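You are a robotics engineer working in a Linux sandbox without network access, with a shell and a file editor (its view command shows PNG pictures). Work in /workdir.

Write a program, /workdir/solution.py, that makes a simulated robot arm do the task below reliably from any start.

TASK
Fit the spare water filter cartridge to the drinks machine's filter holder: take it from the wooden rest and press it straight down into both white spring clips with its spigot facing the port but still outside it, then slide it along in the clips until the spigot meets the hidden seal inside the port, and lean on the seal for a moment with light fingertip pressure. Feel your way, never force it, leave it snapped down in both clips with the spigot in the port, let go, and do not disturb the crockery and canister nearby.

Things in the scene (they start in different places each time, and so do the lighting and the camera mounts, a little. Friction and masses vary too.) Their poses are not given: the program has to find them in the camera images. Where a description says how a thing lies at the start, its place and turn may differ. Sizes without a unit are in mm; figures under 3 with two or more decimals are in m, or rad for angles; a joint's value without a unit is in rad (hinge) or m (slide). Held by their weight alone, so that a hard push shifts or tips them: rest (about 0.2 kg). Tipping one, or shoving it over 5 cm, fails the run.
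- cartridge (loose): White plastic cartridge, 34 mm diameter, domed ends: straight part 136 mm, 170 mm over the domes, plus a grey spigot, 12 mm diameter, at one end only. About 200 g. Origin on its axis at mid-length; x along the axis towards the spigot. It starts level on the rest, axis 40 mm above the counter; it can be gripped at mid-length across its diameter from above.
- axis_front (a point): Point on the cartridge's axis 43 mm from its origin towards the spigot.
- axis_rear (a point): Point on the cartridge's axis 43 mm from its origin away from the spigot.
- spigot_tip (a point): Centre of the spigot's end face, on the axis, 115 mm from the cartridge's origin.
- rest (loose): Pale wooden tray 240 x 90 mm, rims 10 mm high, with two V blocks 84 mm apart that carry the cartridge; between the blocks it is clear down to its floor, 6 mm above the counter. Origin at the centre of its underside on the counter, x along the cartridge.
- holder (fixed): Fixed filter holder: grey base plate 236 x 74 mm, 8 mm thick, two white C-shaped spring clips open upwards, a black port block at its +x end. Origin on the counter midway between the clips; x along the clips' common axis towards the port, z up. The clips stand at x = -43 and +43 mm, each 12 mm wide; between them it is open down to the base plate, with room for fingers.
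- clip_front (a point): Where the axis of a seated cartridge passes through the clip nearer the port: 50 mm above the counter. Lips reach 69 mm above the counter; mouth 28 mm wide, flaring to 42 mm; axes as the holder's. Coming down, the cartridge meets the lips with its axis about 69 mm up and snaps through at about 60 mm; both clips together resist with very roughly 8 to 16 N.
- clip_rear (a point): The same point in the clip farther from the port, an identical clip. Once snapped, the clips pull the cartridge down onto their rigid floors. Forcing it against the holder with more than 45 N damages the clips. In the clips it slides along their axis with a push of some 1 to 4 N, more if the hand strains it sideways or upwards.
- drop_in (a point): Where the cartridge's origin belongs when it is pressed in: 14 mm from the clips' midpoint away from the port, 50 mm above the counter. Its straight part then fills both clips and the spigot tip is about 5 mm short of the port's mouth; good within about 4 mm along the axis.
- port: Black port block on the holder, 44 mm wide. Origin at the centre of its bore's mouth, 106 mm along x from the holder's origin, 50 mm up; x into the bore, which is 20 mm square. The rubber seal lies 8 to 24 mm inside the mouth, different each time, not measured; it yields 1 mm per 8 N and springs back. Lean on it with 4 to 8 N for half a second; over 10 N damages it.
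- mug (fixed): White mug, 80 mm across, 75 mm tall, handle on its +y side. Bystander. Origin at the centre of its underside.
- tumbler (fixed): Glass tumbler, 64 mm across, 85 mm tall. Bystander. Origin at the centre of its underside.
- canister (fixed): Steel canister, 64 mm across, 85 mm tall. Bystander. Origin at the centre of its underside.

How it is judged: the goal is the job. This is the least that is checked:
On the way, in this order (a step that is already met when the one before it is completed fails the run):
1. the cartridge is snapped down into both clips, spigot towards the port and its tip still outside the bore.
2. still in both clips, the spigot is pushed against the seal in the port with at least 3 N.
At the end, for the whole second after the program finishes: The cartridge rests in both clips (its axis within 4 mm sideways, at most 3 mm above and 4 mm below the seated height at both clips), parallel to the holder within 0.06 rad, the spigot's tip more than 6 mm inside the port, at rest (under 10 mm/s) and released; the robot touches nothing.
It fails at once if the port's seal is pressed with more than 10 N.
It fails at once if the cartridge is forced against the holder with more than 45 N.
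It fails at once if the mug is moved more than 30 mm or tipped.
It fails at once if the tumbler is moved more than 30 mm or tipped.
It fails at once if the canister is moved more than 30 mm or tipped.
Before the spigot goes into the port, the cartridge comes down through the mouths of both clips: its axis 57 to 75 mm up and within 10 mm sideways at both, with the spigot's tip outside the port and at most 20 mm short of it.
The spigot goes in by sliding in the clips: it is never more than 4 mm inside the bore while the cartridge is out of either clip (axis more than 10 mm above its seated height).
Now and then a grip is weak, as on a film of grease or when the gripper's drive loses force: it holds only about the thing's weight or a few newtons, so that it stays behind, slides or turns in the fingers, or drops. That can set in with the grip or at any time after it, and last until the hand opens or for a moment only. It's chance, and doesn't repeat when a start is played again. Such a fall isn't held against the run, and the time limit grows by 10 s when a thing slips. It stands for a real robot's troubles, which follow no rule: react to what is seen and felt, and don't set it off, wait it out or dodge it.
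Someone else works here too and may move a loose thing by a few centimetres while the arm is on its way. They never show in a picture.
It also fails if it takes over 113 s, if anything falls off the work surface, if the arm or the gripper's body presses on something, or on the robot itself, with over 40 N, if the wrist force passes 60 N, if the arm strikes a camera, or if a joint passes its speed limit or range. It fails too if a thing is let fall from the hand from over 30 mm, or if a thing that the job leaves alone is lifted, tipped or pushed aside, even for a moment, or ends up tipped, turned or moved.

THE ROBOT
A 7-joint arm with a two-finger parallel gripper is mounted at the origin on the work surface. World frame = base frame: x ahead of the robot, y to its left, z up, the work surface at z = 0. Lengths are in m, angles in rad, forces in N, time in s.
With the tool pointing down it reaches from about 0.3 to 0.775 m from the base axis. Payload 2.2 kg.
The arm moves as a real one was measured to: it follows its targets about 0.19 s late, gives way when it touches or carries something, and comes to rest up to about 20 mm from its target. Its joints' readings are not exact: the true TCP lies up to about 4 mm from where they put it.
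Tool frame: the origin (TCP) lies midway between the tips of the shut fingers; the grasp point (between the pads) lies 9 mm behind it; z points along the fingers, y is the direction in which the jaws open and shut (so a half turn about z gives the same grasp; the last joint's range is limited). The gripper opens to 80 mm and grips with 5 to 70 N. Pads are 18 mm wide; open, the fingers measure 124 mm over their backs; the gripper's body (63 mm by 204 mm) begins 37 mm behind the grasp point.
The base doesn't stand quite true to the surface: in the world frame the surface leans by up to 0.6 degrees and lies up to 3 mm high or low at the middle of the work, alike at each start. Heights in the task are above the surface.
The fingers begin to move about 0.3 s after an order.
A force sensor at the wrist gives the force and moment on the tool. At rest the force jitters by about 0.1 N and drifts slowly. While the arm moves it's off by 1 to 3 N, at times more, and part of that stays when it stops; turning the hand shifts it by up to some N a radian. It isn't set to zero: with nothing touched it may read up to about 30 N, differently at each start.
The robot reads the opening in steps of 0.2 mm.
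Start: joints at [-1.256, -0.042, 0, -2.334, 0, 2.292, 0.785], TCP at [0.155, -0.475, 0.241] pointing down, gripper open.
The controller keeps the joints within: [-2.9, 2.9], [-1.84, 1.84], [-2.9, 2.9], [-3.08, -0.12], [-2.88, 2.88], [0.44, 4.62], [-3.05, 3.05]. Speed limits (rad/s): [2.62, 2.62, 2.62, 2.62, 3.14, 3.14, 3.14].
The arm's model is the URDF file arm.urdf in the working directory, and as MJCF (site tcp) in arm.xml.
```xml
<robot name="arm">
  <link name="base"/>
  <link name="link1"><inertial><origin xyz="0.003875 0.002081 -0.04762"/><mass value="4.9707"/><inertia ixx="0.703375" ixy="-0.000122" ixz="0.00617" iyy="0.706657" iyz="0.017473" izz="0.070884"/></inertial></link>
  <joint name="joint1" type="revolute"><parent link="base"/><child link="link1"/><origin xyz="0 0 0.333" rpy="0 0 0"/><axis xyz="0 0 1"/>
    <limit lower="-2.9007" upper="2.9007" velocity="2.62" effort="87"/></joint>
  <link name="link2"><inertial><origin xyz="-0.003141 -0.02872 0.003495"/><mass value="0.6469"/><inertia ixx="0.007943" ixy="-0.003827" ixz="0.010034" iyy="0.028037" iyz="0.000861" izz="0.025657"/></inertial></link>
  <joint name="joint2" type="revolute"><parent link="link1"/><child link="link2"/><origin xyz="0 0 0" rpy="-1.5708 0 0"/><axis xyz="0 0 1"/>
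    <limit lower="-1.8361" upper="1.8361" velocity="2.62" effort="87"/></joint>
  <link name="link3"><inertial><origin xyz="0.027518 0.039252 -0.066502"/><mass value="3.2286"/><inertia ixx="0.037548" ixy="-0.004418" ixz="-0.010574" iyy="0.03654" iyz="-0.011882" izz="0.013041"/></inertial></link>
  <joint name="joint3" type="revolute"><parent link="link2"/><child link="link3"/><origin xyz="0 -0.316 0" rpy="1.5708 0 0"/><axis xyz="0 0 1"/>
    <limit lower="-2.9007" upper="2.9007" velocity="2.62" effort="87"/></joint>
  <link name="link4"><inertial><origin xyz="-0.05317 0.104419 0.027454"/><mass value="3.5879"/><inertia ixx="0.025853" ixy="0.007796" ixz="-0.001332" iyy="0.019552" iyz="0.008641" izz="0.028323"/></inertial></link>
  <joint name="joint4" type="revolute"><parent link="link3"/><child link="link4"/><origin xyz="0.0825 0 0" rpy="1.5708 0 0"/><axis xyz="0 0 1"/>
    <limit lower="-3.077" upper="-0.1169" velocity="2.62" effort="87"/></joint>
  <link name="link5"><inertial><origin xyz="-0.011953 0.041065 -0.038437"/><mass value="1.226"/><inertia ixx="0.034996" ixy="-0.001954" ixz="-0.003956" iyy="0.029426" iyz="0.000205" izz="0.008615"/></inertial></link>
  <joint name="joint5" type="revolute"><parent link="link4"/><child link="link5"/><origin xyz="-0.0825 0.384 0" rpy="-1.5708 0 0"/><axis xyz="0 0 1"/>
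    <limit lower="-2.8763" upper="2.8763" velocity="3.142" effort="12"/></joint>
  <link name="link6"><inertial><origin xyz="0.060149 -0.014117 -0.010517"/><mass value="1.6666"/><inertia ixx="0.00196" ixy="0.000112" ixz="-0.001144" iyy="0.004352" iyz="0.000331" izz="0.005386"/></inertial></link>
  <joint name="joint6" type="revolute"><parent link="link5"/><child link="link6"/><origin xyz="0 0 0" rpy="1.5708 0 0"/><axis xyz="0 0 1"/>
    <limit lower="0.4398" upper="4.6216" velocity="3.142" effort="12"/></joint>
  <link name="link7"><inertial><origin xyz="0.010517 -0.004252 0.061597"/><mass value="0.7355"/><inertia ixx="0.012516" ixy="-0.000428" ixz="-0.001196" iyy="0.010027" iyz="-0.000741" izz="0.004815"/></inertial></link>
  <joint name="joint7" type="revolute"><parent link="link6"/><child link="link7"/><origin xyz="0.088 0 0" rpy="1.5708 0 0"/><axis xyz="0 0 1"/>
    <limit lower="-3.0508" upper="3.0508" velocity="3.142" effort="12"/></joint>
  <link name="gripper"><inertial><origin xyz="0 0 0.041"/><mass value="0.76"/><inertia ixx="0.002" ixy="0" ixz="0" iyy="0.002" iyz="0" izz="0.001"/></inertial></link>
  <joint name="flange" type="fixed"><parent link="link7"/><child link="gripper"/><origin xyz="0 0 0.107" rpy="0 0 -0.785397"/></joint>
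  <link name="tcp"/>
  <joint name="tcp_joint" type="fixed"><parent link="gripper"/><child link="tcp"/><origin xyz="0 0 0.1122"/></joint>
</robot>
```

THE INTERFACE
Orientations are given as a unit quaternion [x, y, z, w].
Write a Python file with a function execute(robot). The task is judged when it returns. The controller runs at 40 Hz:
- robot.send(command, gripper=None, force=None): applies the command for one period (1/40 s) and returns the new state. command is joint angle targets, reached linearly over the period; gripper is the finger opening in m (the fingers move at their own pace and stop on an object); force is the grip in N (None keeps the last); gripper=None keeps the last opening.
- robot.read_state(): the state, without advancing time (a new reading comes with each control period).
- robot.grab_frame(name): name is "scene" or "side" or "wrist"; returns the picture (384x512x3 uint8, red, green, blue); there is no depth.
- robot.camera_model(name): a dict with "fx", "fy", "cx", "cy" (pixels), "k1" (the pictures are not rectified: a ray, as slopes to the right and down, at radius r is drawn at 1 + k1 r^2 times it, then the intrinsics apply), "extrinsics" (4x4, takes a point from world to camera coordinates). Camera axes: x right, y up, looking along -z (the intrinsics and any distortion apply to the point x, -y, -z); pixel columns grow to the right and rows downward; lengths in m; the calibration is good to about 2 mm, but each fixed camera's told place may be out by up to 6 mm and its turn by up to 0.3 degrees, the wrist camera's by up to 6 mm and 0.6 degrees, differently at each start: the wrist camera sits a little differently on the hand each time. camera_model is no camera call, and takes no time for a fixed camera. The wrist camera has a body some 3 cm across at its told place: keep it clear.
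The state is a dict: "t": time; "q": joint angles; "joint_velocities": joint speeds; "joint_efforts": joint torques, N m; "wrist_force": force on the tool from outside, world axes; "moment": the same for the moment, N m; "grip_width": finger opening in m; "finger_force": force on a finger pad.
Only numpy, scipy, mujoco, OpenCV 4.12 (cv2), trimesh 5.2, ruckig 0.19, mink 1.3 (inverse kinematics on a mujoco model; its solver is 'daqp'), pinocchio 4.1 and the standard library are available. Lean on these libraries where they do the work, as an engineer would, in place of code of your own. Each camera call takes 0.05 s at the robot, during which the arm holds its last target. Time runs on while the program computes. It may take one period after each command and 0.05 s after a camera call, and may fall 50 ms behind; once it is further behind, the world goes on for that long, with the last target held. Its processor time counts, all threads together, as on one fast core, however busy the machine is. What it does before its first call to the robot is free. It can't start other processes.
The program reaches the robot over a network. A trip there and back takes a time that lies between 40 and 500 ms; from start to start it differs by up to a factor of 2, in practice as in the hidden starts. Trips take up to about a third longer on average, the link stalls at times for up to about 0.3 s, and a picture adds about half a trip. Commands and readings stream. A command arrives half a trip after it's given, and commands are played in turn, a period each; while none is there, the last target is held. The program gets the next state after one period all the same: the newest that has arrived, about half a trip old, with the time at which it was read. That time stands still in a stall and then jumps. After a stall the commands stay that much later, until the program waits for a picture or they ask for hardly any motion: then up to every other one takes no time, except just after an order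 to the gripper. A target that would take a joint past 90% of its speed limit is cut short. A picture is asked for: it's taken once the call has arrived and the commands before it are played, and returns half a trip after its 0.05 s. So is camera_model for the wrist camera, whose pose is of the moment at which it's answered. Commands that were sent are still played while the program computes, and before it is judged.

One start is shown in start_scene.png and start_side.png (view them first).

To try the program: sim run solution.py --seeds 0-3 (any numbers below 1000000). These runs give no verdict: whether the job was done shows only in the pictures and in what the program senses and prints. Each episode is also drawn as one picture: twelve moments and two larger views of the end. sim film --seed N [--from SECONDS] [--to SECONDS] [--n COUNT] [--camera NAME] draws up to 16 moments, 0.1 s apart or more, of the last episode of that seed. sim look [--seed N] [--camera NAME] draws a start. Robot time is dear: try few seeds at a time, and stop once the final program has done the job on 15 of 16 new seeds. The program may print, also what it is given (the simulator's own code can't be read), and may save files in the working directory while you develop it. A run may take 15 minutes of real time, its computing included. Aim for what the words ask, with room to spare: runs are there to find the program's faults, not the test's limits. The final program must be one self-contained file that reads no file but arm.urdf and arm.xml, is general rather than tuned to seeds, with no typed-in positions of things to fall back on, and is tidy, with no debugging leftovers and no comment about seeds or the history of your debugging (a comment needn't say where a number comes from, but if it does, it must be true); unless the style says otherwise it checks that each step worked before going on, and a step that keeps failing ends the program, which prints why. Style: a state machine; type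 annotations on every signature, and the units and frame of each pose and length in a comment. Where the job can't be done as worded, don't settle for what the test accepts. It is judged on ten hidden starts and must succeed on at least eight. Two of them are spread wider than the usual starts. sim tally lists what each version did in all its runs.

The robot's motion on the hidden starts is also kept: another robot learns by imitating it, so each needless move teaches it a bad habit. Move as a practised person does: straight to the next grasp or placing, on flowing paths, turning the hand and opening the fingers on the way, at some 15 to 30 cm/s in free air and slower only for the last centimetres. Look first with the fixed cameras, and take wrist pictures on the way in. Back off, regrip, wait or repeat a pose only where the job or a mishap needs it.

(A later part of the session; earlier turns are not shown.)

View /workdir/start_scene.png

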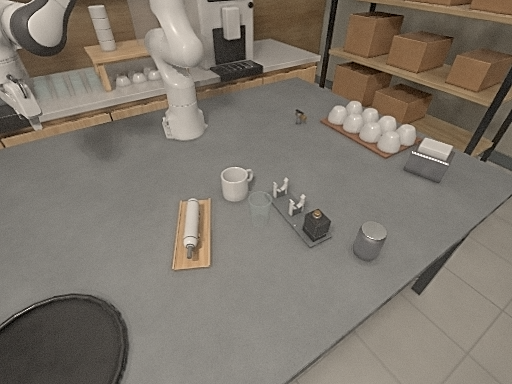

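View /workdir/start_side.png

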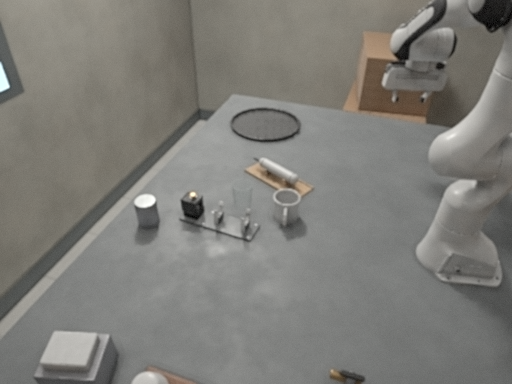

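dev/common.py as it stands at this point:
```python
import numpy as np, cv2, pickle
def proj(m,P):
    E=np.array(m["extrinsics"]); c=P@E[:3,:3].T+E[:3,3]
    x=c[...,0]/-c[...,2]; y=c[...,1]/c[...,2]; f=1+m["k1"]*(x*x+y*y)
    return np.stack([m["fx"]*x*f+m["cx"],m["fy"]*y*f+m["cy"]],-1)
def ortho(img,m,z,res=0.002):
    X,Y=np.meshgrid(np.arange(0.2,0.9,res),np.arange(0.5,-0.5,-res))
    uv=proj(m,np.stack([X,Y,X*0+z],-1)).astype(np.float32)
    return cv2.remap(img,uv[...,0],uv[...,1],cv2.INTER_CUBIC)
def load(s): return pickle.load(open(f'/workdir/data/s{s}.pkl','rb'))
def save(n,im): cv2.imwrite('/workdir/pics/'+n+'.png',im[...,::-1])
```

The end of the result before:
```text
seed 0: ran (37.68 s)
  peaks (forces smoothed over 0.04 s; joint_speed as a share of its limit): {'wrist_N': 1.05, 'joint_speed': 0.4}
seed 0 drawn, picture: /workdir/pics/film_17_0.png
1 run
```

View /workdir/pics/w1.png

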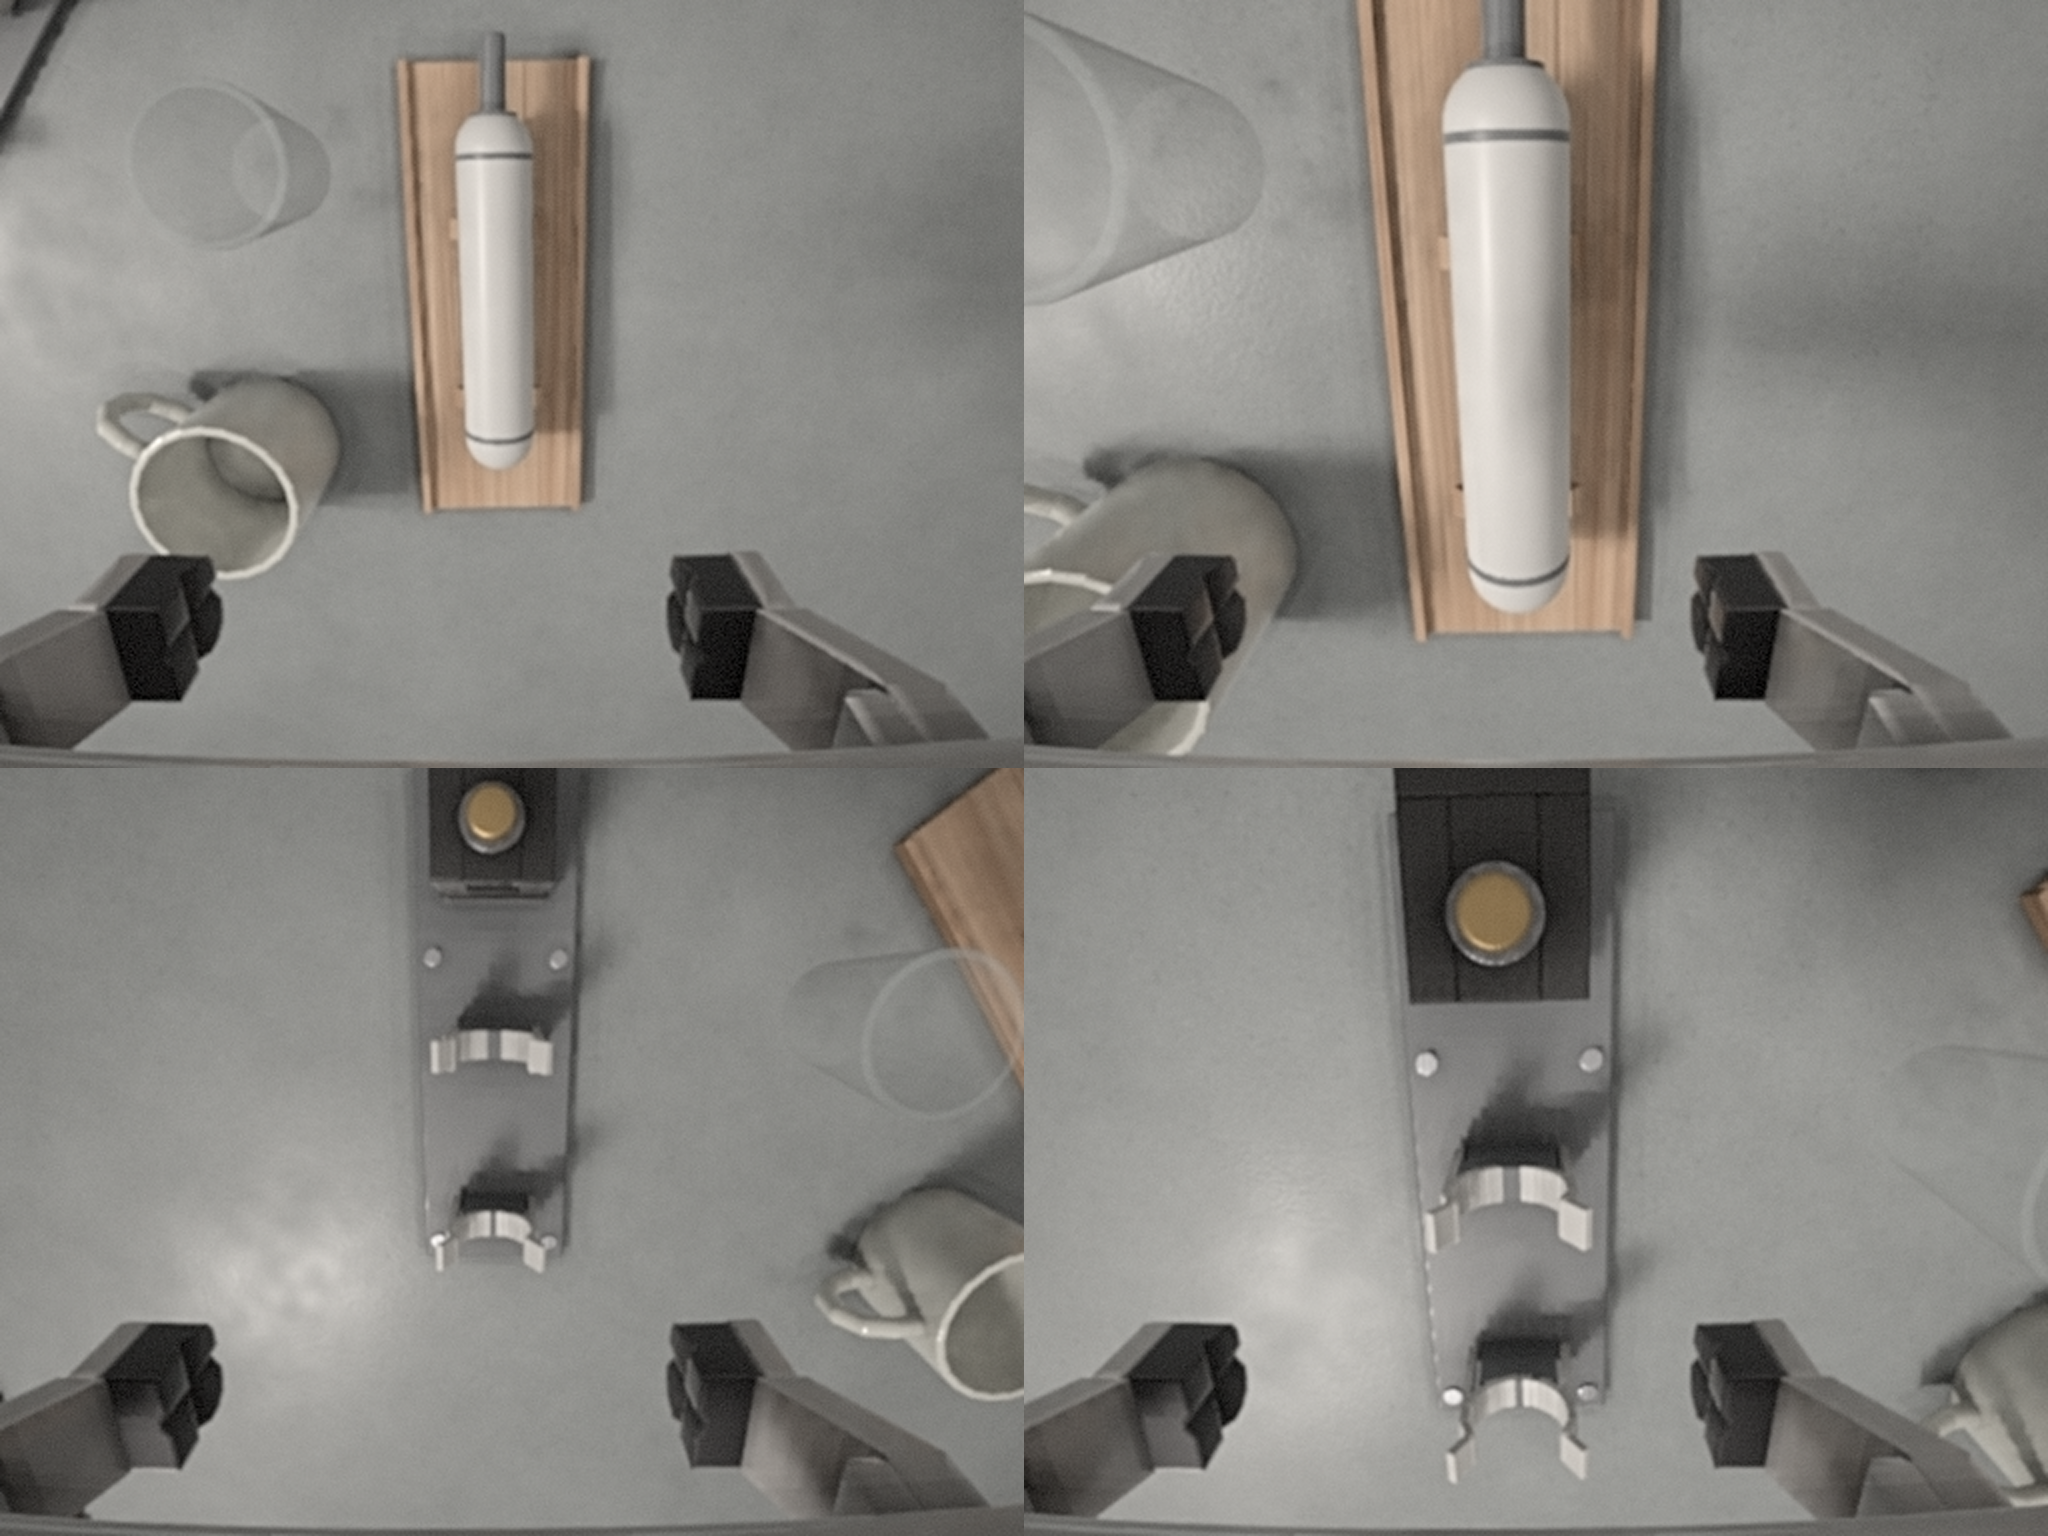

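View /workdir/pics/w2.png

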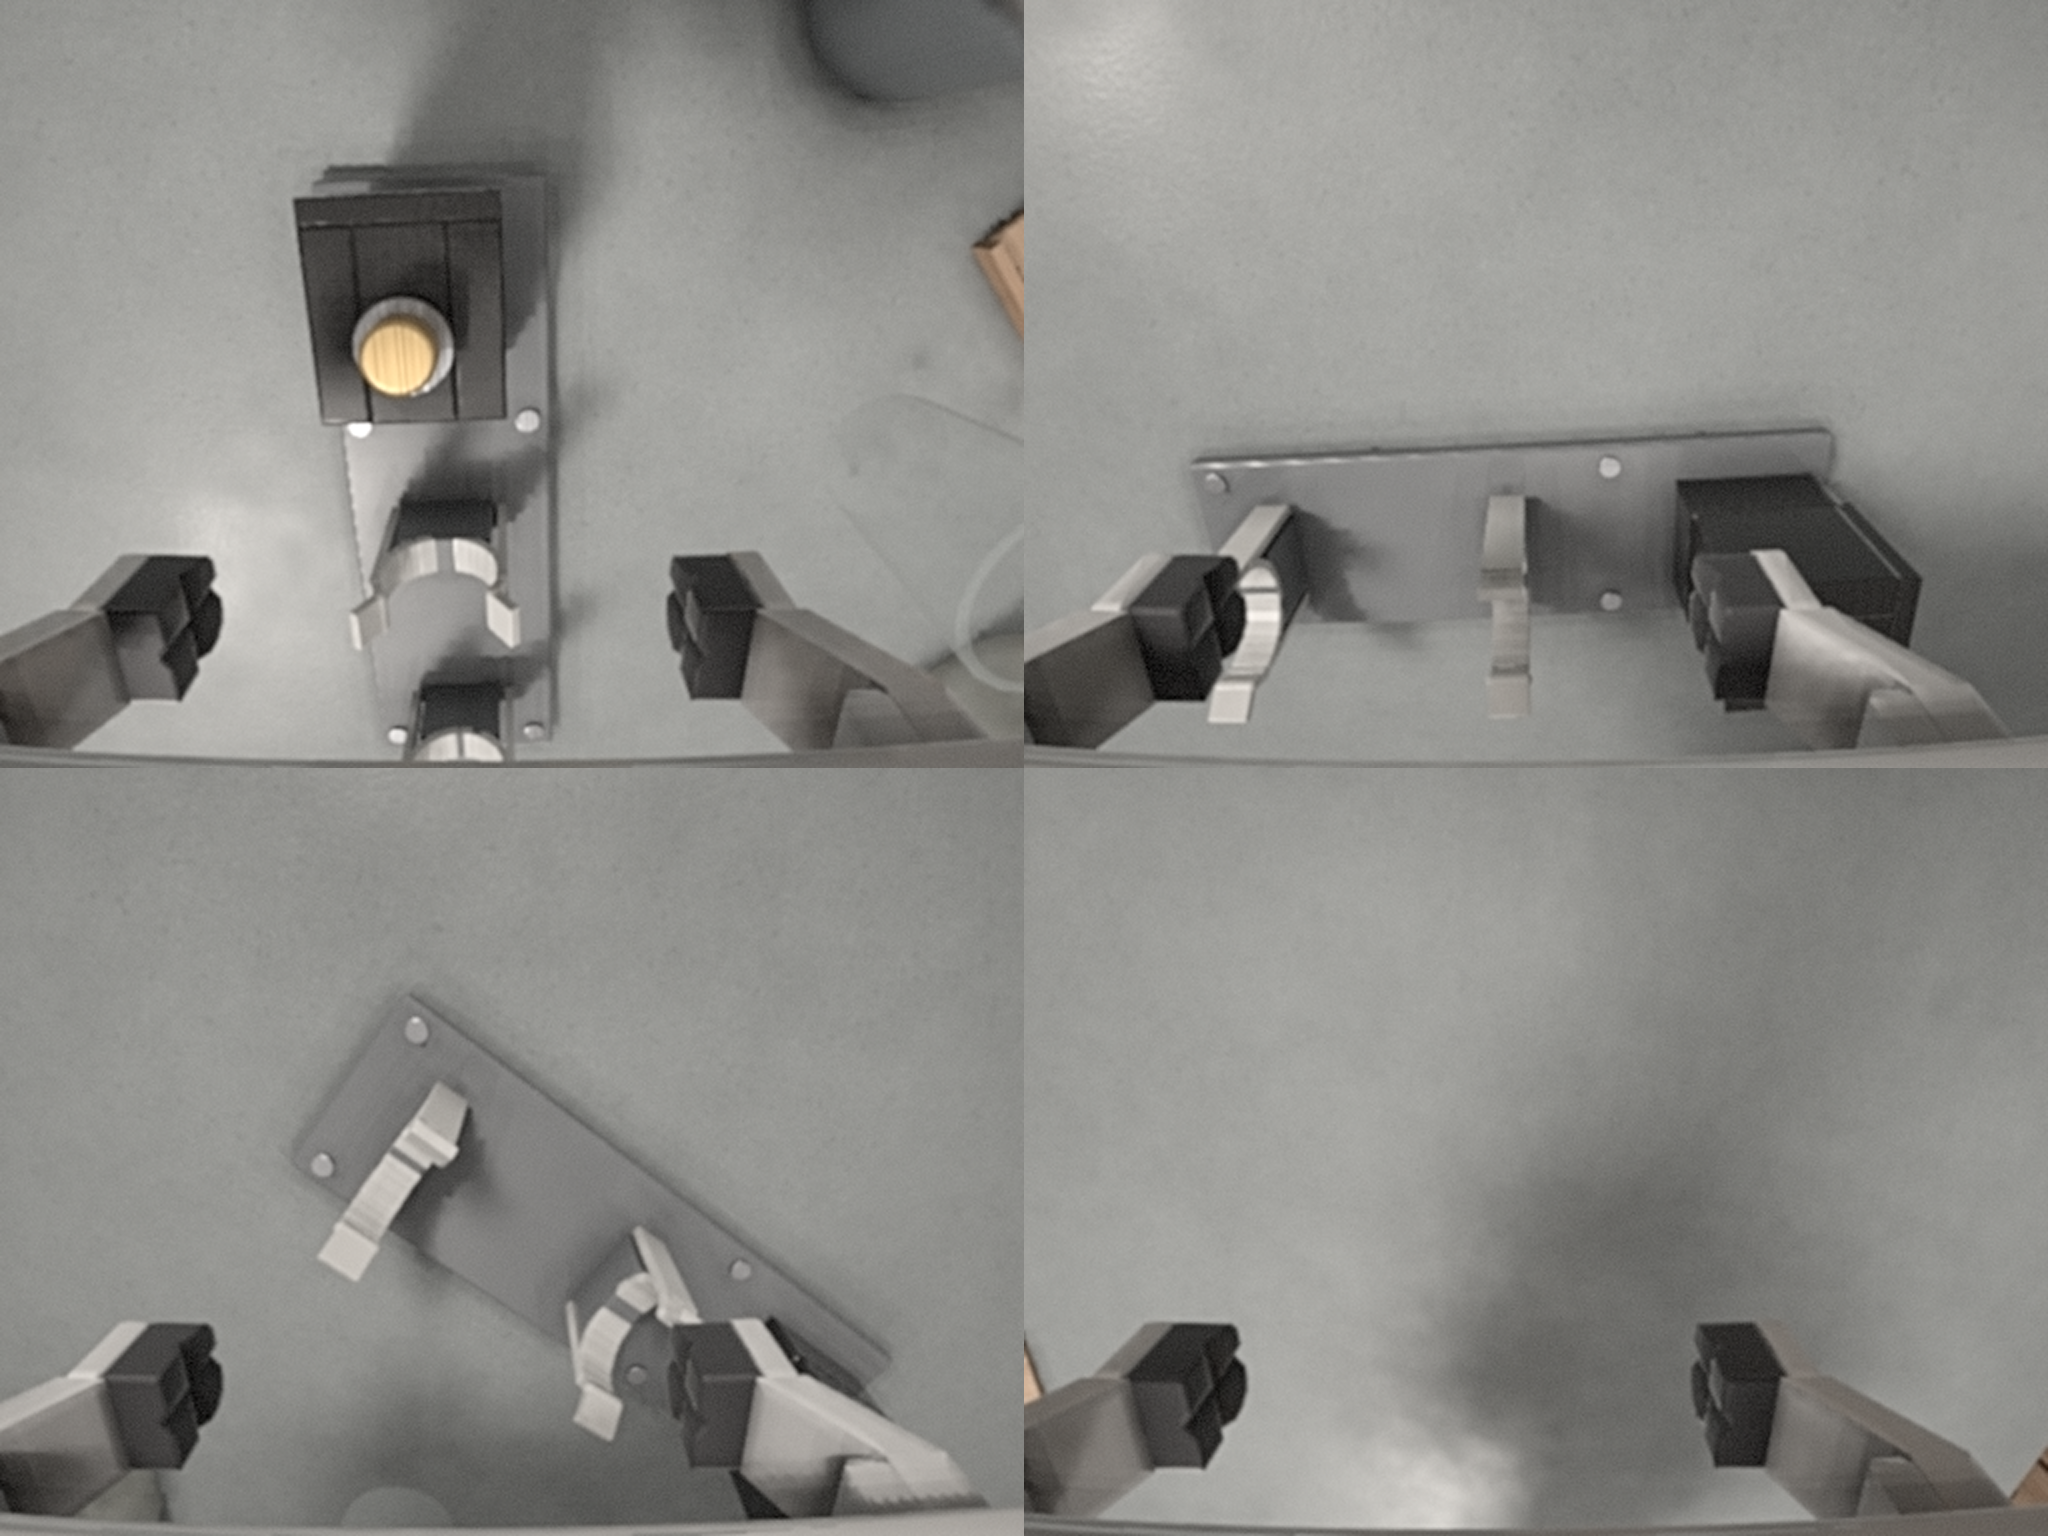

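```bash
cd /workdir/dev; python -c "import matplotlib; print(matplotlib.__version__)"; python - <<'E'
from common import *; from base import *
np.set_printoptions(precision=2,suppress=True,linewidth=200)
log,pics=pickle.load(open('../data/p2.pkl','rb'))
for p in pics:
    a,R=fk(p['s']['q']); T=np.linalg.inv(p['m']['extrinsics']); print(p['s0']['t'],p['s']['t'],log[p['n']-1]['t'],R.T@(T[:3,3]-a)*1e3,Rot.from_matrix(R.T@T[:3,:3]).as_euler('xyz',degrees=True))
for i,l in enumerate(log):
    if i%8: continue
    a,R=fk(l['q']); print(i,l['t'],l['x'][:3]*1e3,(a-l['x'][:3])*1e3,np.degrees(Rot.from_matrix(R@down(l['x'][3]).T).as_rotvec()),l['wrist_force']-log[0]['wrist_force'],(l['cmd']-l['q'])*1e3)
E
```

```text
0.3917 0.75 35.3167 [ 65.97  12.37 -92.94] [162.12   0.02  90.02]
5.3667 5.8333 4.7417 [ 65.97  12.36 -92.95] [162.12   0.02  90.01]
8.6917 9.05 8.0083 [ 65.96  12.39 -92.96] [162.12   0.02  90.02]
12.6 13.0 12.0167 [ 65.97  12.37 -92.95] [162.12   0.02  90.02]
15.7583 16.0917 15.2083 [ 65.96  12.36 -92.94] [162.12   0.02  90.02]
28.0917 28.6833 27.55 [ 65.98  12.37 -92.96] [162.12   0.02  90.02]
32.375 32.775 31.625 [ 65.97  12.38 -92.96] [162.12   0.02  90.02]
35.8583 36.225 35.3167 [ 65.97  12.37 -92.95] [162.12   0.02  90.02]
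0 0.775 [ 154.82 -475.45  241.39] [-0.18  0.56 -3.41] [ 0.35  0.11 -0.02] [0. 0. 0.] [ 0.09 -6.76 -0.09  0.18 -0.01 -0.5  -0.39]
8 1.0 [ 156.14 -474.11  241.39] [-1.49 -0.77 -3.39] [ 0.35  0.12 -0.37] [0.06 0.04 0.  ] [ 3.44 -9.12 -0.12 -2.71 -0.    0.01 -3.09]
16 1.2 [ 162.78 -467.37  241.36] [-8.15 -7.51 -3.37] [ 0.35  0.12 -2.11] [ 0.09  0.11 -0.02] [ 20.45 -21.01  -0.08 -16.97  -0.     2.41 -16.53]
24 1.4333 [ 177.42 -452.52  241.3 ] [-22.77 -22.36  -3.32] [ 0.34  0.13 -5.96] [ 0.05 -0.07  0.09] [ 58.93 -45.85  -0.1  -46.37  -0.     6.97 -45.15]
32 1.6333 [ 200.91 -428.67  241.21] [-45.11 -45.75  -3.3 ] [  0.35   0.16 -11.99] [-0.34 -0.2   0.41] [121.07 -81.64  -0.1  -87.58  -0.    12.56 -88.23]
40 1.775 [ 232.69 -396.41  241.08] [-71.07 -74.64  -4.56] [  0.5    0.27 -19.39] [-0.71  0.28  0.  ] [ 200.38 -121.1    -0.1  -128.68   -0.01   17.44 -138.1 ]
48 1.95 [ 271.06 -357.46  240.93] [ -95.41 -103.68   -7.77] [  0.88   0.59 -26.43] [ 0.28 -0.39 -0.38] [ 284.95 -150.     -0.1  -152.13   -0.01   20.44 -176.49]
56 2.225 [ 313.52 -314.36  240.76] [-102.66 -114.74   -8.62] [  1.16   1.   -29.1 ] [-1.15 -0.65  0.33] [ 327.51 -126.14   -0.19 -121.45    0.     21.73 -180.64]
64 2.4083 [ 357.14 -270.08  240.59] [-114.55 -127.23   -7.45] [  1.09   1.21 -32.65] [-0.08 -0.33 -0.15] [ 376.07  -78.14   -0.95  -70.99   -0.01   20.93 -194.82]
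72 2.575 [ 398.85 -227.75  240.42] [-123.2  -135.41   -6.66] [  0.91   1.32 -35.21] [-1.29 -0.44  0.4 ] [ 404.75  -15.22   -2.13   -3.98    0.     16.24 -211.93]
80 2.8167 [ 435.77 -190.27  240.28] [-108.79 -118.2    -5.99] [  0.64   1.3  -31.5 ] [-0.56  0.18 -0.11] [ 348.13   52.42   -3.72   69.88   -0.02    7.49 -205.39]
88 2.9667 [ 465.61 -159.99  240.16] [-107.68 -113.13   -5.55] [  0.43   1.17 -30.81] [-0.1   0.06  0.77] [ 325.    100.47   -4.38  125.26   -0.     -3.34 -217.03]
96 3.1667 [ 486.89 -138.38  240.07] [-93.99 -87.61  -4.02] [  0.18   0.75 -25.45] [-1.45 -0.1  -0.58] [ 249.7   136.99   -4.87  166.89    0.01  -16.57 -199.25]
104 3.3667 [ 499.38 -125.71  240.02] [-73.42 -61.48  -1.59] [  0.04   0.31 -18.97] [-0.97 -0.88 -0.01] [ 172.15  134.6    -4.89  162.13   -0.01  -22.1  -163.82]
112 3.6083 [ 504.36 -120.65  240.  ] [-43.33 -31.8   -2.4 ] [ -0.01   0.05 -10.94] [-0.87  0.16 -1.15] [  89.33   87.73   -4.87  113.07   -0.03  -24.53 -106.38]
120 3.8417 [ 505. -120.  240.] [-23.99 -15.15  -4.63] [-0.01 -0.02 -6.13] [-0.71 -0.5   0.14] [ 45.47  46.68  -4.88  71.13   0.   -24.81 -66.44]
128 3.9667 [ 505. -120.  240.] [-15.98  -8.58  -4.8 ] [-0.04 -0.15 -4.05] [-1.06 -0.57 -0.26] [ 28.7   30.89  -4.89  52.98  -0.03 -24.82 -46.87]
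136 4.2083 [ 505. -120.  240.] [-6.12 -0.04 -5.27] [-0.07 -0.3  -1.76] [-0.63 -0.47  0.14] [  7.73  10.73  -4.89  30.16  -0.04 -24.81 -27.91]
144 4.4 [ 505. -120.  240.] [-4.18  0.69 -5.63] [-0.07 -0.31 -1.32] [-1.25 -0.63 -0.05] [  5.46   5.56  -4.88  24.81  -0.   -24.83 -22.51]
152 4.6333 [ 505. -120.  240.] [-3.98  0.64 -5.54] [-0.07 -0.33 -1.24] [-1.04 -0.56 -0.02] [  5.45   5.24  -4.87  24.22  -0.   -24.82 -21.08]
160 5.8583 [ 505.   -120.    239.99] [-3.98  0.63 -5.54] [-0.07 -0.33 -1.23] [-1.12 -0.57 -0.05] [  5.47   5.23  -4.86  24.2   -0.02 -24.78 -20.9 ]
168 5.9917 [ 505.   -120.    234.64] [-3.97  0.64 -0.18] [-0.07 -0.33 -1.23] [-1.11 -0.53 -0.19] [  5.46  13.42  -4.88  18.89  -0.01 -11.28 -20.91]
176 6.1917 [ 505.   -120.    213.42] [-3.97  0.64 21.05] [-0.07 -0.33 -1.23] [-1.16 -0.67 -0.19] [  5.45  47.96  -4.87   0.07  -0.    42.07 -20.89]
184 6.45 [ 505.   -120.    180.71] [-3.97  0.64 53.7 ] [-0.07 -0.32 -1.23] [-1.2  -0.6   0.03] [  5.44 107.26  -4.86 -21.94  -0.01 123.45 -20.89]
192 6.6417 [ 505.  -120.   149.8] [-4.62  0.81 81.19] [ 0.02  0.05 -1.23] [-0.88 -0.7   0.77] [  5.47 163.19  -4.9  -34.87  -0.02 198.95 -20.88]
200 6.8667 [ 505.   -120.    132.71] [-2.58  0.32 78.76] [ 0.11  0.42 -1.23] [-0.73 -0.55  1.71] [  5.47 159.29  -4.87 -34.57  -0.01 201.48 -20.88]
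208 7.0583 [ 505. -120.  130.] [-1.91  0.22 48.95] [ 0.16  0.57 -1.23] [-1.18 -0.7   0.6 ] [  5.46 103.09  -4.88 -17.99   0.01 131.47 -20.89]
216 7.2167 [ 505. -120.  130.] [-2.22  0.34 22.01] [ 0.22  0.76 -1.23] [-1.21 -0.11 -0.42] [  5.48  48.35  -4.89  -8.09  -0.01  70.32 -20.87]
224 7.45 [ 505. -120.  130.] [-2.03  0.34 -0.51] [ 0.28  0.96 -1.24] [-1.02 -0.25 -0.37] [  5.47  -1.9   -4.89  -6.44  -0.01  22.03 -20.86]
232 7.675 [ 505. -120.  130.] [-1.69  0.25 -3.98] [ 0.27  0.91 -1.24] [-0.93 -0.45  0.21] [  5.45 -10.11  -4.85  -6.43  -0.02  12.81 -20.86]
240 7.8333 [ 505. -120.  130.] [-1.55  0.21 -3.92] [ 0.26  0.87 -1.24] [-0.92 -0.42  0.18] [  5.47 -10.1   -4.85  -6.45  -0.03  12.18 -20.87]
248 9.0667 [ 505.   -119.99  130.  ] [-1.52  0.22 -3.91] [ 0.26  0.86 -1.24] [-0.81 -0.48  0.03] [  5.46 -10.11  -4.87  -6.46  -0.02  12.07 -20.83]
256 9.25 [ 505.66 -116.44  131.07] [-2.18 -3.33 -4.98] [ 0.26  0.86 -0.75] [-0.89 -0.41  0.19] [ 12.4  -12.88  -4.87  -6.89   0.01   9.73  -5.53]
264 9.45 [508.74 -99.74 136.12] [ -5.26 -20.03 -10.02] [0.28 0.86 1.49] [-0.84 -0.44  0.08] [ 45.15 -25.14  -4.89  -7.74  -0.    -1.69  66.43]
272 9.6583 [514.9  -66.36 146.2 ] [-11.42 -53.42 -20.11] [0.32 0.85 5.98] [-0.83 -0.52  0.1 ] [110.57 -45.33  -4.87  -2.91  -0.01 -26.7  210.27]
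280 9.8083 [523.66 -18.9  160.53] [ -20.06 -100.38  -34.43] [ 0.36  0.83 12.43] [-1.05 -0.9   0.17] [201.67 -63.54  -4.87  18.73   0.   -66.58 413.84]
288 10.0667 [533.79  35.98 177.11] [ -27.03 -141.51  -50.75] [ 0.38  0.79 19.14] [-1.04 -1.01 -0.75] [ 277.8   -68.18   -4.87   65.12   -0.01 -118.09  607.18]
296 10.25 [543.72  89.77 193.35] [ -29.63 -166.61  -61.89] [ 0.16  0.26 22.88] [-2.26 -0.92 -0.26] [ 317.16  -46.87   -4.86  132.01    0.01 -173.65  711.75]
304 10.475 [551.92 134.21 206.78] [ -26.42 -157.19  -60.24] [-0.04 -0.42 22.23] [-0.47 -0.77  0.24] [ 287.39   -2.61   -4.89  188.72   -0.02 -198.59  670.56]
312 10.6667 [557.32 163.47 215.61] [ -22.73 -132.75  -51.85] [-0.01 -0.58 19.37] [-0.13 -1.17  1.22] [ 232.97   31.32   -4.84  206.96    0.   -185.62  566.23]
320 10.7833 [559.68 176.26 219.47] [ -20.02 -112.84  -45.09] [ 0.03 -0.64 16.88] [-1.95 -1.13 -0.06] [ 193.18   43.14   -4.87  201.17   -0.02 -169.19  482.96]
328 11.075 [560. 178. 220.] [-12.59 -45.9  -18.74] [ 0.2  -0.88  7.96] [-0.79  0.33 -0.46] [ 75.98  43.3   -4.88 121.09  -0.02 -93.48 210.15]
336 11.2667 [560. 178. 220.] [ -8.46 -17.66  -8.18] [ 0.29 -0.93  3.99] [-1.06  0.34  0.66] [ 29.83  31.03  -4.88  72.59  -0.02 -58.51  94.68]
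344 11.45 [560. 178. 220.] [-5.   -4.84 -5.43] [ 0.31 -0.83  2.  ] [-0.71  0.02 -0.35] [ 10.32  15.87  -4.89  42.51   0.02 -42.1   40.42]
352 11.6333 [560. 178. 220.] [-2.97 -2.46 -5.82] [ 0.29 -0.74  1.34] [-0.78 -0.37  0.38] [  7.42   7.47  -4.84  31.17  -0.03 -37.5   26.14]
360 11.7833 [560. 178. 220.] [-2.6  -2.32 -6.2 ] [ 0.28 -0.7   1.23] [-0.55 -0.32  0.01] [  7.4    5.52  -4.87  29.28  -0.01 -36.83  24.17]
368 13.025 [560.   178.   219.99] [-2.52 -2.32 -6.09] [ 0.28 -0.69  1.19] [-0.66 -0.23  0.03] [  7.42   5.43  -4.84  28.81  -0.01 -36.36  23.49]
376 13.225 [561.95 177.37 216.1 ] [-4.47 -1.67 -2.18] [ 0.28 -0.7   1.19] [-0.72 -0.24  0.07] [  5.4   15.54  -4.87  32.13  -0.02 -29.6   21.47]
384 13.4 [569.67 174.86 200.67] [-12.19   0.85  13.24] [ 0.28 -0.69  1.19] [-0.71 -0.14  0.06] [-2.52 56.12 -4.88 46.81 -0.01 -3.68 13.55]
392 13.6167 [581.56 170.99 176.88] [-24.09   4.68  36.95] [ 0.27 -0.69  1.19] [-0.68 -0.09  0.08] [-14.36 120.25  -4.84  74.02  -0.01  33.39   1.7 ]
400 13.8333 [592.8  167.34 154.4 ] [-34.89   7.95  55.85] [ 0.18 -0.4   1.14] [-1.23 -0.33  0.38] [-25.2  174.21  -4.   101.66  -0.03  64.98  -9.14]
408 14.0 [599.01 165.32 141.97] [-39.23   8.38  59.87] [-0.06  0.22  0.95] [-1.15  0.31  1.14] [-31.06 187.96  -0.51 111.26   0.01  80.73 -14.98]
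416 14.1583 [600. 165. 140.] [-34.15   6.61  46.88] [-0.23  0.53  0.6 ] [-0.99  0.62  0.69] [-30.5  153.86   4.29  98.13  -0.01  65.76 -15.91]
424 14.3917 [600. 165. 140.] [-21.28   2.51  17.5 ] [-0.34  0.72 -0.11] [-0.48 -0.43 -0.05] [-19.54  74.87   5.93  63.76  -0.    24.87 -15.92]
432 14.6 [600. 165. 140.] [-12.25   0.06  -1.23] [-0.4   0.88 -0.56] [-0.56  0.04 -0.29] [-11.64  20.79   5.98  33.63  -0.01   3.85 -15.91]
440 14.8167 [600. 165. 140.] [-8.28  0.16 -5.78] [-0.4   0.87 -0.65] [-0.82  0.08  0.12] [-10.05   3.14   5.98  18.76   0.01   0.9  -15.91]
448 15.0333 [600. 165. 140.] [-6.94  0.53 -4.58] [-0.35  0.7  -0.65] [-0.75 -0.19  0.09] [-10.03   3.01   5.97  15.61  -0.03   0.9  -15.92]
456 16.1167 [600. 165. 140.] [-6.85  0.54 -4.5 ] [-0.35  0.69 -0.65] [-0.81 -0.07  0.02] [-10.02   3.     5.99  15.4   -0.01   0.9  -15.89]
464 16.3 [600.05 165.   140.  ] [-6.91  0.54 -4.51] [-0.35  0.69 -0.65] [-0.75 -0.15 -0.01] [-10.06   3.12   6.    15.61  -0.01   0.82 -15.92]
472 16.5083 [600.3 165.  140. ] [-7.17  0.54 -4.51] [-0.35  0.69 -0.65] [-0.86 -0.07  0.04] [-10.15   3.75   5.97  16.66  -0.01   0.42 -16.02]
480 16.7 [600.89 165.   140.  ] [-7.74  0.55 -4.5 ] [-0.35  0.69 -0.65] [-0.82 -0.09  0.05] [-10.41   5.19   5.97  19.     0.01  -0.53 -16.28]
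488 16.8917 [601.88 165.   140.  ] [-8.74  0.56 -4.49] [-0.35  0.69 -0.65] [-0.79 -0.14  0.04] [-10.83   7.63   5.96  23.01  -0.01  -2.1  -16.7 ]
496 16.9917 [603.31 165.   140.  ] [-10.14   0.55  -4.48] [-0.35  0.69 -0.65] [-0.81 -0.16  0.11] [-11.41  11.1    5.97  28.74  -0.02  -4.37 -17.31]
504 17.3083 [605.14 165.   140.  ] [-11.45   0.71  -3.98] [-0.33  0.62 -0.65] [-0.99 -0.13 -0.05] [-12.21  15.61   5.96  35.     0.    -7.35 -18.09]
512 17.475 [607.35 165.   140.  ] [-13.1    0.87  -3.57] [-0.31  0.56 -0.65] [-0.77 -0.04 -0.16] [-13.13  20.8    5.97  42.62  -0.02 -10.95 -19.02]
520 17.6833 [609.85 165.   140.  ] [-14.25   1.03  -3.46] [-0.29  0.47 -0.67] [-1.22 -0.02 -0.1 ] [-13.85  24.45   5.98  48.78  -0.03 -15.06 -20.03]
528 17.8833 [612.55 165.   140.  ] [-14.97   1.07  -3.57] [-0.26  0.36 -0.71] [-0.83  0.1  -0.07] [-14.14  26.93   5.97  53.81  -0.02 -19.56 -21.14]
536 18.1167 [615.35 165.   140.  ] [-14.89   1.19  -3.75] [-0.22  0.21 -0.77] [-0.73  0.05  0.05] [-14.23  27.67   5.98  56.42   0.   -24.24 -22.3 ]
544 18.3167 [618.14 165.   140.  ] [-14.85   1.32  -3.92] [-0.17  0.05 -0.83] [-0.79 -0.17  0.05] [-14.35  28.52   5.98  59.16   0.   -28.92 -23.42]
552 18.475 [620.8 165.  140. ] [-15.08   1.46  -4.05] [-0.14 -0.08 -0.87] [-0.73 -0.12 -0.01] [-14.57  29.96   5.97  62.7   -0.02 -33.49 -24.49]
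560 18.7167 [623.23 165.   140.  ] [-13.65   1.64  -4.29] [-0.08 -0.3  -0.95] [-0.87 -0.03  0.09] [-14.19  27.67   5.97  60.71   0.01 -37.66 -25.46]
568 18.9083 [625.35 165.   140.  ] [-12.77   1.8   -4.49] [-0.03 -0.46 -1.01] [-0.56 -0.18  0.05] [-14.03  26.44   5.98  60.13  -0.01 -41.33 -26.29]
576 19.05 [627.09 165.   140.  ] [-12.32   1.92  -4.64] [-0.   -0.59 -1.05] [-0.73 -0.26  0.06] [-13.98  26.05   5.97  60.57  -0.01 -44.37 -26.96]
584 19.3083 [628.4 165.  140. ] [-10.05   2.04  -4.92] [ 0.04 -0.74 -1.08] [-1.03 -0.09 -0.07] [-13.21  21.08   5.99  53.82  -0.01 -45.37 -26.75]
592 19.4833 [629.29 165.   140.  ] [-8.98  2.06 -4.97] [ 0.04 -0.75 -1.08] [-0.95 -0.05 -0.09] [-12.78  18.47   5.99  49.66  -0.   -44.02 -26.35]
600 19.7 [629.79 165.   140.  ] [-7.47  2.08 -4.97] [ 0.04 -0.76 -1.08] [-0.77 -0.06 -0.02] [-12.19  14.72   6.    43.33  -0.02 -41.48 -25.81]
608 19.9 [629.98 165.   140.  ] [-6.23  2.12 -5.01] [ 0.04 -0.76 -1.08] [-1.07 -0.08  0.07] [-11.75  11.54   5.99  38.07  -0.03 -39.4  -25.36]
616 20.0417 [630. 165. 140.] [-5.53  2.14 -5.08] [ 0.03 -0.75 -1.08] [-0.91 -0.02  0.18] [-11.5    9.59   6.    34.98  -0.01 -38.16 -25.11]
624 20.2833 [630. 165. 140.] [-4.7   2.18 -5.1 ] [ 0.04 -0.75 -1.08] [-0.89 -0.12  0.11] [-11.2    7.44   5.97  31.42  -0.02 -36.77 -24.83]
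632 20.5 [630. 165. 140.] [-4.39  2.2  -5.15] [ 0.03 -0.75 -1.08] [-0.71 -0.09  0.01] [-11.11   6.56   5.98  30.06  -0.03 -36.27 -24.76]
640 20.6917 [630.   164.98 140.  ] [-4.33  2.22 -5.16] [ 0.03 -0.75 -1.08] [-0.66 -0.1   0.19] [-11.14   6.38   6.    29.78   0.02 -36.16 -24.78]
648 20.9083 [630.   164.68 140.  ] [-4.33  2.53 -5.14] [ 0.03 -0.75 -1.08] [-0.73 -0.01  0.04] [-11.59   6.19   6.    29.41  -0.02 -35.97 -25.24]
656 21.1083 [630.   163.78 140.  ] [-4.33  3.43 -5.14] [ 0.03 -0.75 -1.08] [-0.75 -0.14  0.14] [-12.91   5.57   5.98  28.38   0.01 -35.56 -26.56]
664 21.2917 [630.   162.15 140.  ] [-4.32  5.03 -5.13] [ 0.03 -0.75 -1.08] [-0.65  0.04 -0.05] [-15.27   4.51   5.96  26.54   0.   -34.81 -28.91]
672 21.5 [630.   159.77 140.  ] [-4.21  7.   -5.14] [ 0.03 -0.75 -1.08] [-0.8   0.09 -0.06] [-18.18   2.93   5.98  23.91  -0.   -33.75 -31.76]
680 21.6917 [630.   156.74 140.  ] [-3.96  9.11 -5.14] [ 0.03 -0.75 -1.08] [-0.83  0.12  0.06] [-21.23   0.94   5.98  20.58  -0.01 -32.41 -34.88]
688 21.9 [630.   153.25 140.  ] [-3.6  11.19 -5.16] [ 0.03 -0.75 -1.08] [-0.8   0.13  0.19] [-24.2   -1.28   5.98  16.86  -0.02 -30.88 -37.81]
696 22.1083 [630.   149.53 140.  ] [-2.97 12.48 -5.15] [ 0.03 -0.75 -1.08] [-0.66  0.01  0.09] [-25.88  -3.57   5.95  12.99  -0.   -29.32 -39.54]
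704 22.15 [630.   145.84 140.  ] [-2.81 15.57 -5.15] [ 0.03 -0.75 -1.08] [-0.78  0.19 -0.13] [-30.5   -5.81   5.97   9.24   0.01 -27.8  -44.16]
712 22.5 [630.   142.45 140.  ] [-1.38 13.32 -5.15] [ 0.02 -0.75 -1.09] [-0.81  0.06  0.14] [-26.64  -7.8    5.98   5.88  -0.02 -26.44 -40.45]
720 22.6833 [630.   139.57 140.  ] [-0.87 14.12 -5.16] [ 0.02 -0.75 -1.1 ] [-0.75 -0.01  0.04] [-27.67  -9.49   5.97   3.08  -0.03 -25.3  -41.61]
728 22.8417 [630.   137.37 140.  ] [-0.43 14.51 -5.14] [ 0.02 -0.75 -1.08] [-0.51  0.36 -0.01] [-28.1  -10.69   5.95   1.    -0.02 -24.45 -41.78]
736 23.1 [630.   135.93 140.  ] [ 0.67 11.31 -5.14] [ 0.01 -0.75 -1.09] [-0.88  0.23  0.14] [-22.93 -11.51   5.96  -0.36  -0.01 -23.91 -36.8 ]
744 23.275 [630.  135.2 140. ] [ 1.32  9.25 -5.14] [ 0.01 -0.75 -1.1 ] [-0.85  0.17 -0.02] [-19.64 -11.92   5.98  -1.05  -0.01 -23.63 -33.56]
752 23.5083 [630. 135. 140.] [ 1.94  6.67 -5.15] [ 0.   -0.75 -1.09] [-0.77  0.36  0.08] [-15.55 -12.02   5.98  -1.2   -0.01 -23.57 -29.44]
760 23.7083 [630. 135. 140.] [ 2.3   5.05 -5.15] [ 0.   -0.75 -1.09] [-0.92 -0.05  0.12] [-12.96 -12.03   5.96  -1.21  -0.01 -23.56 -26.84]
768 23.8 [630. 135. 140.] [ 2.43  4.53 -5.13] [ 0.   -0.75 -1.09] [-0.6   0.12  0.04] [-12.15 -12.01   5.98  -1.24   0.   -23.57 -25.99]
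776 24.0583 [630. 135. 140.] [ 2.6   3.7  -5.14] [-0.   -0.75 -1.09] [-0.72  0.05 -0.13] [-10.85 -12.03   5.98  -1.22  -0.01 -23.55 -24.71]
784 24.2917 [630.   135.   139.92] [ 2.62  3.68 -5.05] [ 0.   -0.75 -1.09] [-0.65  0.05 -0.14] [-10.82 -11.89   5.99  -1.26  -0.02 -23.4  -24.66]
792 24.5 [630.   135.   139.55] [ 2.6   3.7  -4.69] [-0.   -0.75 -1.09] [-0.68  0.02 -0.09] [-10.84 -11.26   5.98  -1.31   0.   -22.7  -24.67]
800 24.6917 [630.   135.   138.71] [ 2.6   3.68 -3.86] [-0.   -0.75 -1.09] [-0.68  0.08 -0.06] [-10.82  -9.88   5.98  -1.49   0.01 -21.13 -24.66]
808 24.85 [630.   135.   137.37] [ 2.61  3.7  -2.51] [ 0.   -0.75 -1.09] [-0.75  0.07 -0.06] [-10.84  -7.6    5.97  -1.73  -0.02 -18.64 -24.67]
816 25.0167 [630.   135.   135.55] [ 2.61  3.71 -0.69] [ 0.   -0.75 -1.09] [-0.77  0.2   0.  ] [-10.85  -4.54   5.97  -2.09  -0.01 -15.23 -24.67]
824 25.2833 [630.   135.   133.36] [2.59 3.68 1.43] [-0.   -0.74 -1.09] [-0.71 -0.06  0.07] [-10.8   -0.92   5.96  -2.44  -0.01 -11.14 -24.68]
832 25.45 [630.   135.   130.94] [2.36 3.63 3.13] [-0.02 -0.68 -1.09] [-0.65  0.08  0.08] [-10.83   2.14   5.98  -2.75   0.    -6.64 -24.66]
840 25.6833 [630.   135.   128.44] [1.76 3.51 3.66] [-0.06 -0.51 -1.09] [-0.93  0.06  0.16] [-10.84   3.42   5.97  -3.04  -0.01  -2.03 -24.66]
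848 25.7833 [630.   135.   126.06] [1.45 3.45 5.05] [-0.08 -0.43 -1.09] [-0.66  0.2   0.28] [-10.85   6.03   5.97  -3.28  -0.01   2.37 -24.66]
856 26.1083 [630.   135.   123.95] [0.36 3.22 3.61] [-0.15 -0.12 -1.09] [-0.43 -0.21  0.46] [-10.87   4.19   5.97  -3.5   -0.01   6.24 -24.69]
864 26.225 [630.   135.   122.25] [-0.02  3.11  4.05] [-0.17 -0.01 -1.09] [-0.78 -0.11  0.13] [-10.85   5.23   5.97  -3.63  -0.     9.35 -24.67]
872 26.5167 [630.   135.   121.03] [-0.8   2.93  2.8 ] [-0.23  0.2  -1.09] [-0.77  0.13  0.21] [-10.84   3.53   5.97  -3.71   0.02  11.57 -24.68]
880 26.6583 [630.   135.   120.32] [-1.29  2.83  1.97] [-0.26  0.34 -1.09] [-0.73  0.29  0.37] [-10.83   2.42   5.95  -3.71  -0.02  12.85 -24.66]
888 26.9 [630.   135.   120.04] [-2.03  2.63 -0.05] [-0.3   0.54 -1.09] [-0.85 -0.15  0.1 ] [-10.82  -0.67   5.99  -3.74  -0.01  13.38 -24.67]
896 26.9167 [630. 135. 120.] [-2.07  2.64 -0.15] [-0.31  0.55 -1.09] [-0.69  0.    0.11] [-10.84  -0.83   5.99  -3.76  -0.01  13.45 -24.65]
904 27.2667 [630. 135. 120.] [-2.71  2.49 -2.12] [-0.35  0.72 -1.09] [-0.53  0.06  0.22] [-10.83  -3.9    5.98  -3.76  -0.01  13.44 -24.68]
912 27.4833 [630. 135. 120.] [-2.91  2.47 -2.68] [-0.36  0.77 -1.09] [-0.64  0.05  0.27] [-10.85  -4.76   5.96  -3.75  -0.02  13.46 -24.68]
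920 28.8083 [629.93 135.19 120.02] [-2.87  2.25 -2.79] [-0.36  0.77 -1.28] [-0.56  0.09  0.29] [-10.54  -4.99   5.99  -3.84  -0.01  13.44 -27.8 ]
928 28.9833 [629.01 137.82 120.33] [-1.93 -0.38 -3.1 ] [-0.38  0.76 -4.03] [-0.54  0.06  0.2 ] [ -6.23  -6.44   5.99  -5.38   0.    13.52 -71.42]
936 29.1333 [626.49 144.96 121.17] [ 0.59 -7.51 -3.92] [ -0.43   0.74 -11.49] [-0.67 -0.01  0.26] [   5.44  -10.18    5.99   -9.26   -0.     13.63 -189.96]
944 29.3917 [622.35 156.67 122.55] [  4.72 -19.22  -5.32] [ -0.5    0.7  -22.99] [-0.84  0.07  0.11] [  24.68  -15.91    5.98  -14.75   -0.     13.43 -371.42]
952 29.5917 [617.1  171.55 124.3 ] [  9.93 -33.87  -7.06] [ -0.58   0.64 -34.78] [-1.13 -0.04  0.08] [  48.87  -22.22    5.95  -20.16    0.01   12.49 -553.12]
960 29.7917 [611.52 187.36 126.16] [ 14.12 -43.49  -8.92] [ -0.61   0.62 -42.91] [-0.87  0.2   0.13] [  65.89  -27.87    5.23  -24.04   -0.02   10.74 -678.45]
968 30.0 [606.48 201.63 127.84] [ 15.95 -44.48 -10.59] [ -0.63   0.6  -46.56] [-0.92 -0.24 -0.72] [  69.02  -31.95    4.5   -25.84    0.      8.45 -739.67]
976 30.15 [602.72 212.28 129.09] [ 17.27 -45.79 -11.85] [ -0.63   0.59 -47.99] [-1.63 -0.92  0.39] [  72.25  -34.42    3.92  -26.16   -0.      6.29 -761.97]
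984 30.4 [600.63 218.22 129.79] [ 13.75 -32.07 -12.55] [ -0.55   0.65 -34.49] [-0.41 -0.92 -0.05] [  51.09  -35.57    3.11  -25.96   -0.01    4.94 -548.13]
992 30.5667 [600.01 219.96 130.  ] [ 10.47 -21.36 -12.72] [ -0.5    0.68 -24.86] [-1.18 -1.2   0.31] [  33.78  -35.83    2.99  -25.86   -0.01    4.53 -397.52]
1000 30.8083 [600. 220. 130.] [  7.35 -11.23 -11.96] [ -0.41   0.65 -13.25] [-1.12 -1.12  0.1 ] [  17.27  -34.64    3.    -25.85   -0.      4.51 -211.41]
1008 30.925 [600. 220. 130.] [  5.97  -6.62 -11.32] [-0.36  0.61 -8.29] [-0.79 -1.43  0.23] [   9.76  -33.64    3.02  -25.84   -0.01    4.51 -132.23]
1016 31.2 [600. 220. 130.] [  3.99  -0.29 -10.52] [-0.31  0.56 -2.22] [-0.77 -1.09  0.18] [ -0.52 -32.4    3.01 -25.84  -0.02   4.52 -36.72]
1024 31.4 [600. 220. 130.] [  3.92  -0.09 -10.52] [-0.31  0.56 -1.41] [-0.72 -1.43  0.13] [ -0.88 -32.39   3.02 -25.84  -0.     4.53 -22.91]
1032 31.5667 [600. 220. 130.] [  3.92  -0.08 -10.51] [-0.31  0.56 -1.29] [-0.73 -1.39  0.16] [ -0.89 -32.4    3.02 -25.86  -0.02   4.51 -20.83]
1040 32.9 [599.59 219.85 130.  ] [  4.32   0.1  -10.5 ] [-0.31  0.56 -1.46] [-0.77 -1.29  0.13] [ -0.9  -33.49   3.   -27.74  -0.01   5.3  -23.81]
1048 33.1333 [594.28 217.85 130.  ] [  9.63   2.08 -10.51] [-0.32  0.56 -4.13] [-0.63 -1.32  0.04] [ -0.97 -48.01   3.01 -52.25  -0.02  15.33 -70.38]
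1056 33.325 [581.19 212.94 130.  ] [ 22.73   6.99 -10.51] [ -0.35   0.54 -10.68] [-0.67 -1.36  0.16] [  -1.13  -83.16    3.   -111.3     0.     39.2  -185.03]
1064 33.5417 [562.5  205.94 130.  ] [ 41.18  13.9  -10.56] [ -0.4    0.53 -19.2 ] [-0.63 -1.41  0.28] [  -1.38 -131.61    3.02 -191.67   -0.01   71.49 -333.95]
1072 33.7333 [543.12 198.67 130.  ] [ 56.04  19.52 -11.  ] [ -0.55   0.69 -26.04] [-0.86 -1.17 -0.08] [  -1.68 -171.08    3.02 -255.03   -0.02   99.14 -453.55]
1080 33.9333 [528.28 193.11 130.  ] [ 63.17  22.27 -11.27] [ -0.59   0.71 -28.82] [ 0.17 -1.47  0.39] [  -1.9  -188.28    3.   -280.08    0.01  107.71 -502.34]
1088 34.1333 [521.06 190.4  130.  ] [ 54.77  19.26 -12.2 ] [ -0.6    0.81 -23.96] [-0.51 -1.72  0.04] [  -2.01 -167.41    3.01 -240.06   -0.01   90.06 -417.45]
1096 34.2917 [520. 190. 130.] [ 40.5   14.06 -12.18] [ -0.58   0.92 -16.94] [-0.59 -1.51 -0.05] [  -2.02 -131.22    3.   -179.2     0.     66.83 -294.88]
1104 34.4917 [520. 190. 130.] [ 22.23   7.4  -11.39] [-0.54  1.03 -8.59] [-0.25 -1.55  0.14] [  -2.03  -84.36    3.01 -104.14    0.     40.02 -149.21]
1112 34.6833 [520. 190. 130.] [ 10.1    2.97 -10.44] [-0.5   1.08 -3.55] [-0.51 -1.63  0.25] [ -2.02 -52.69   3.02 -55.42  -0.01  23.53 -61.13]
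1120 34.9417 [520. 190. 130.] [ 4.37  0.88 -9.56] [-0.47  1.07 -1.47] [-0.22 -1.52 -0.13] [ -2.04 -36.7    3.02 -32.26  -0.01  15.98 -24.88]
1128 35.1083 [520. 190. 130.] [ 4.    0.75 -9.62] [-0.46  1.07 -1.29] [ 0.01 -1.42 -0.07] [ -2.02 -35.88   3.   -30.7   -0.01  15.13 -21.63]
Traceback (most recent call last):
  File "<string>", line 1, in <module>
    import matplotlib; print(matplotlib.__version__)
    ^^^^^^^^^^^^^^^^^
ModuleNotFoundError: No module named 'matplotlib'
```

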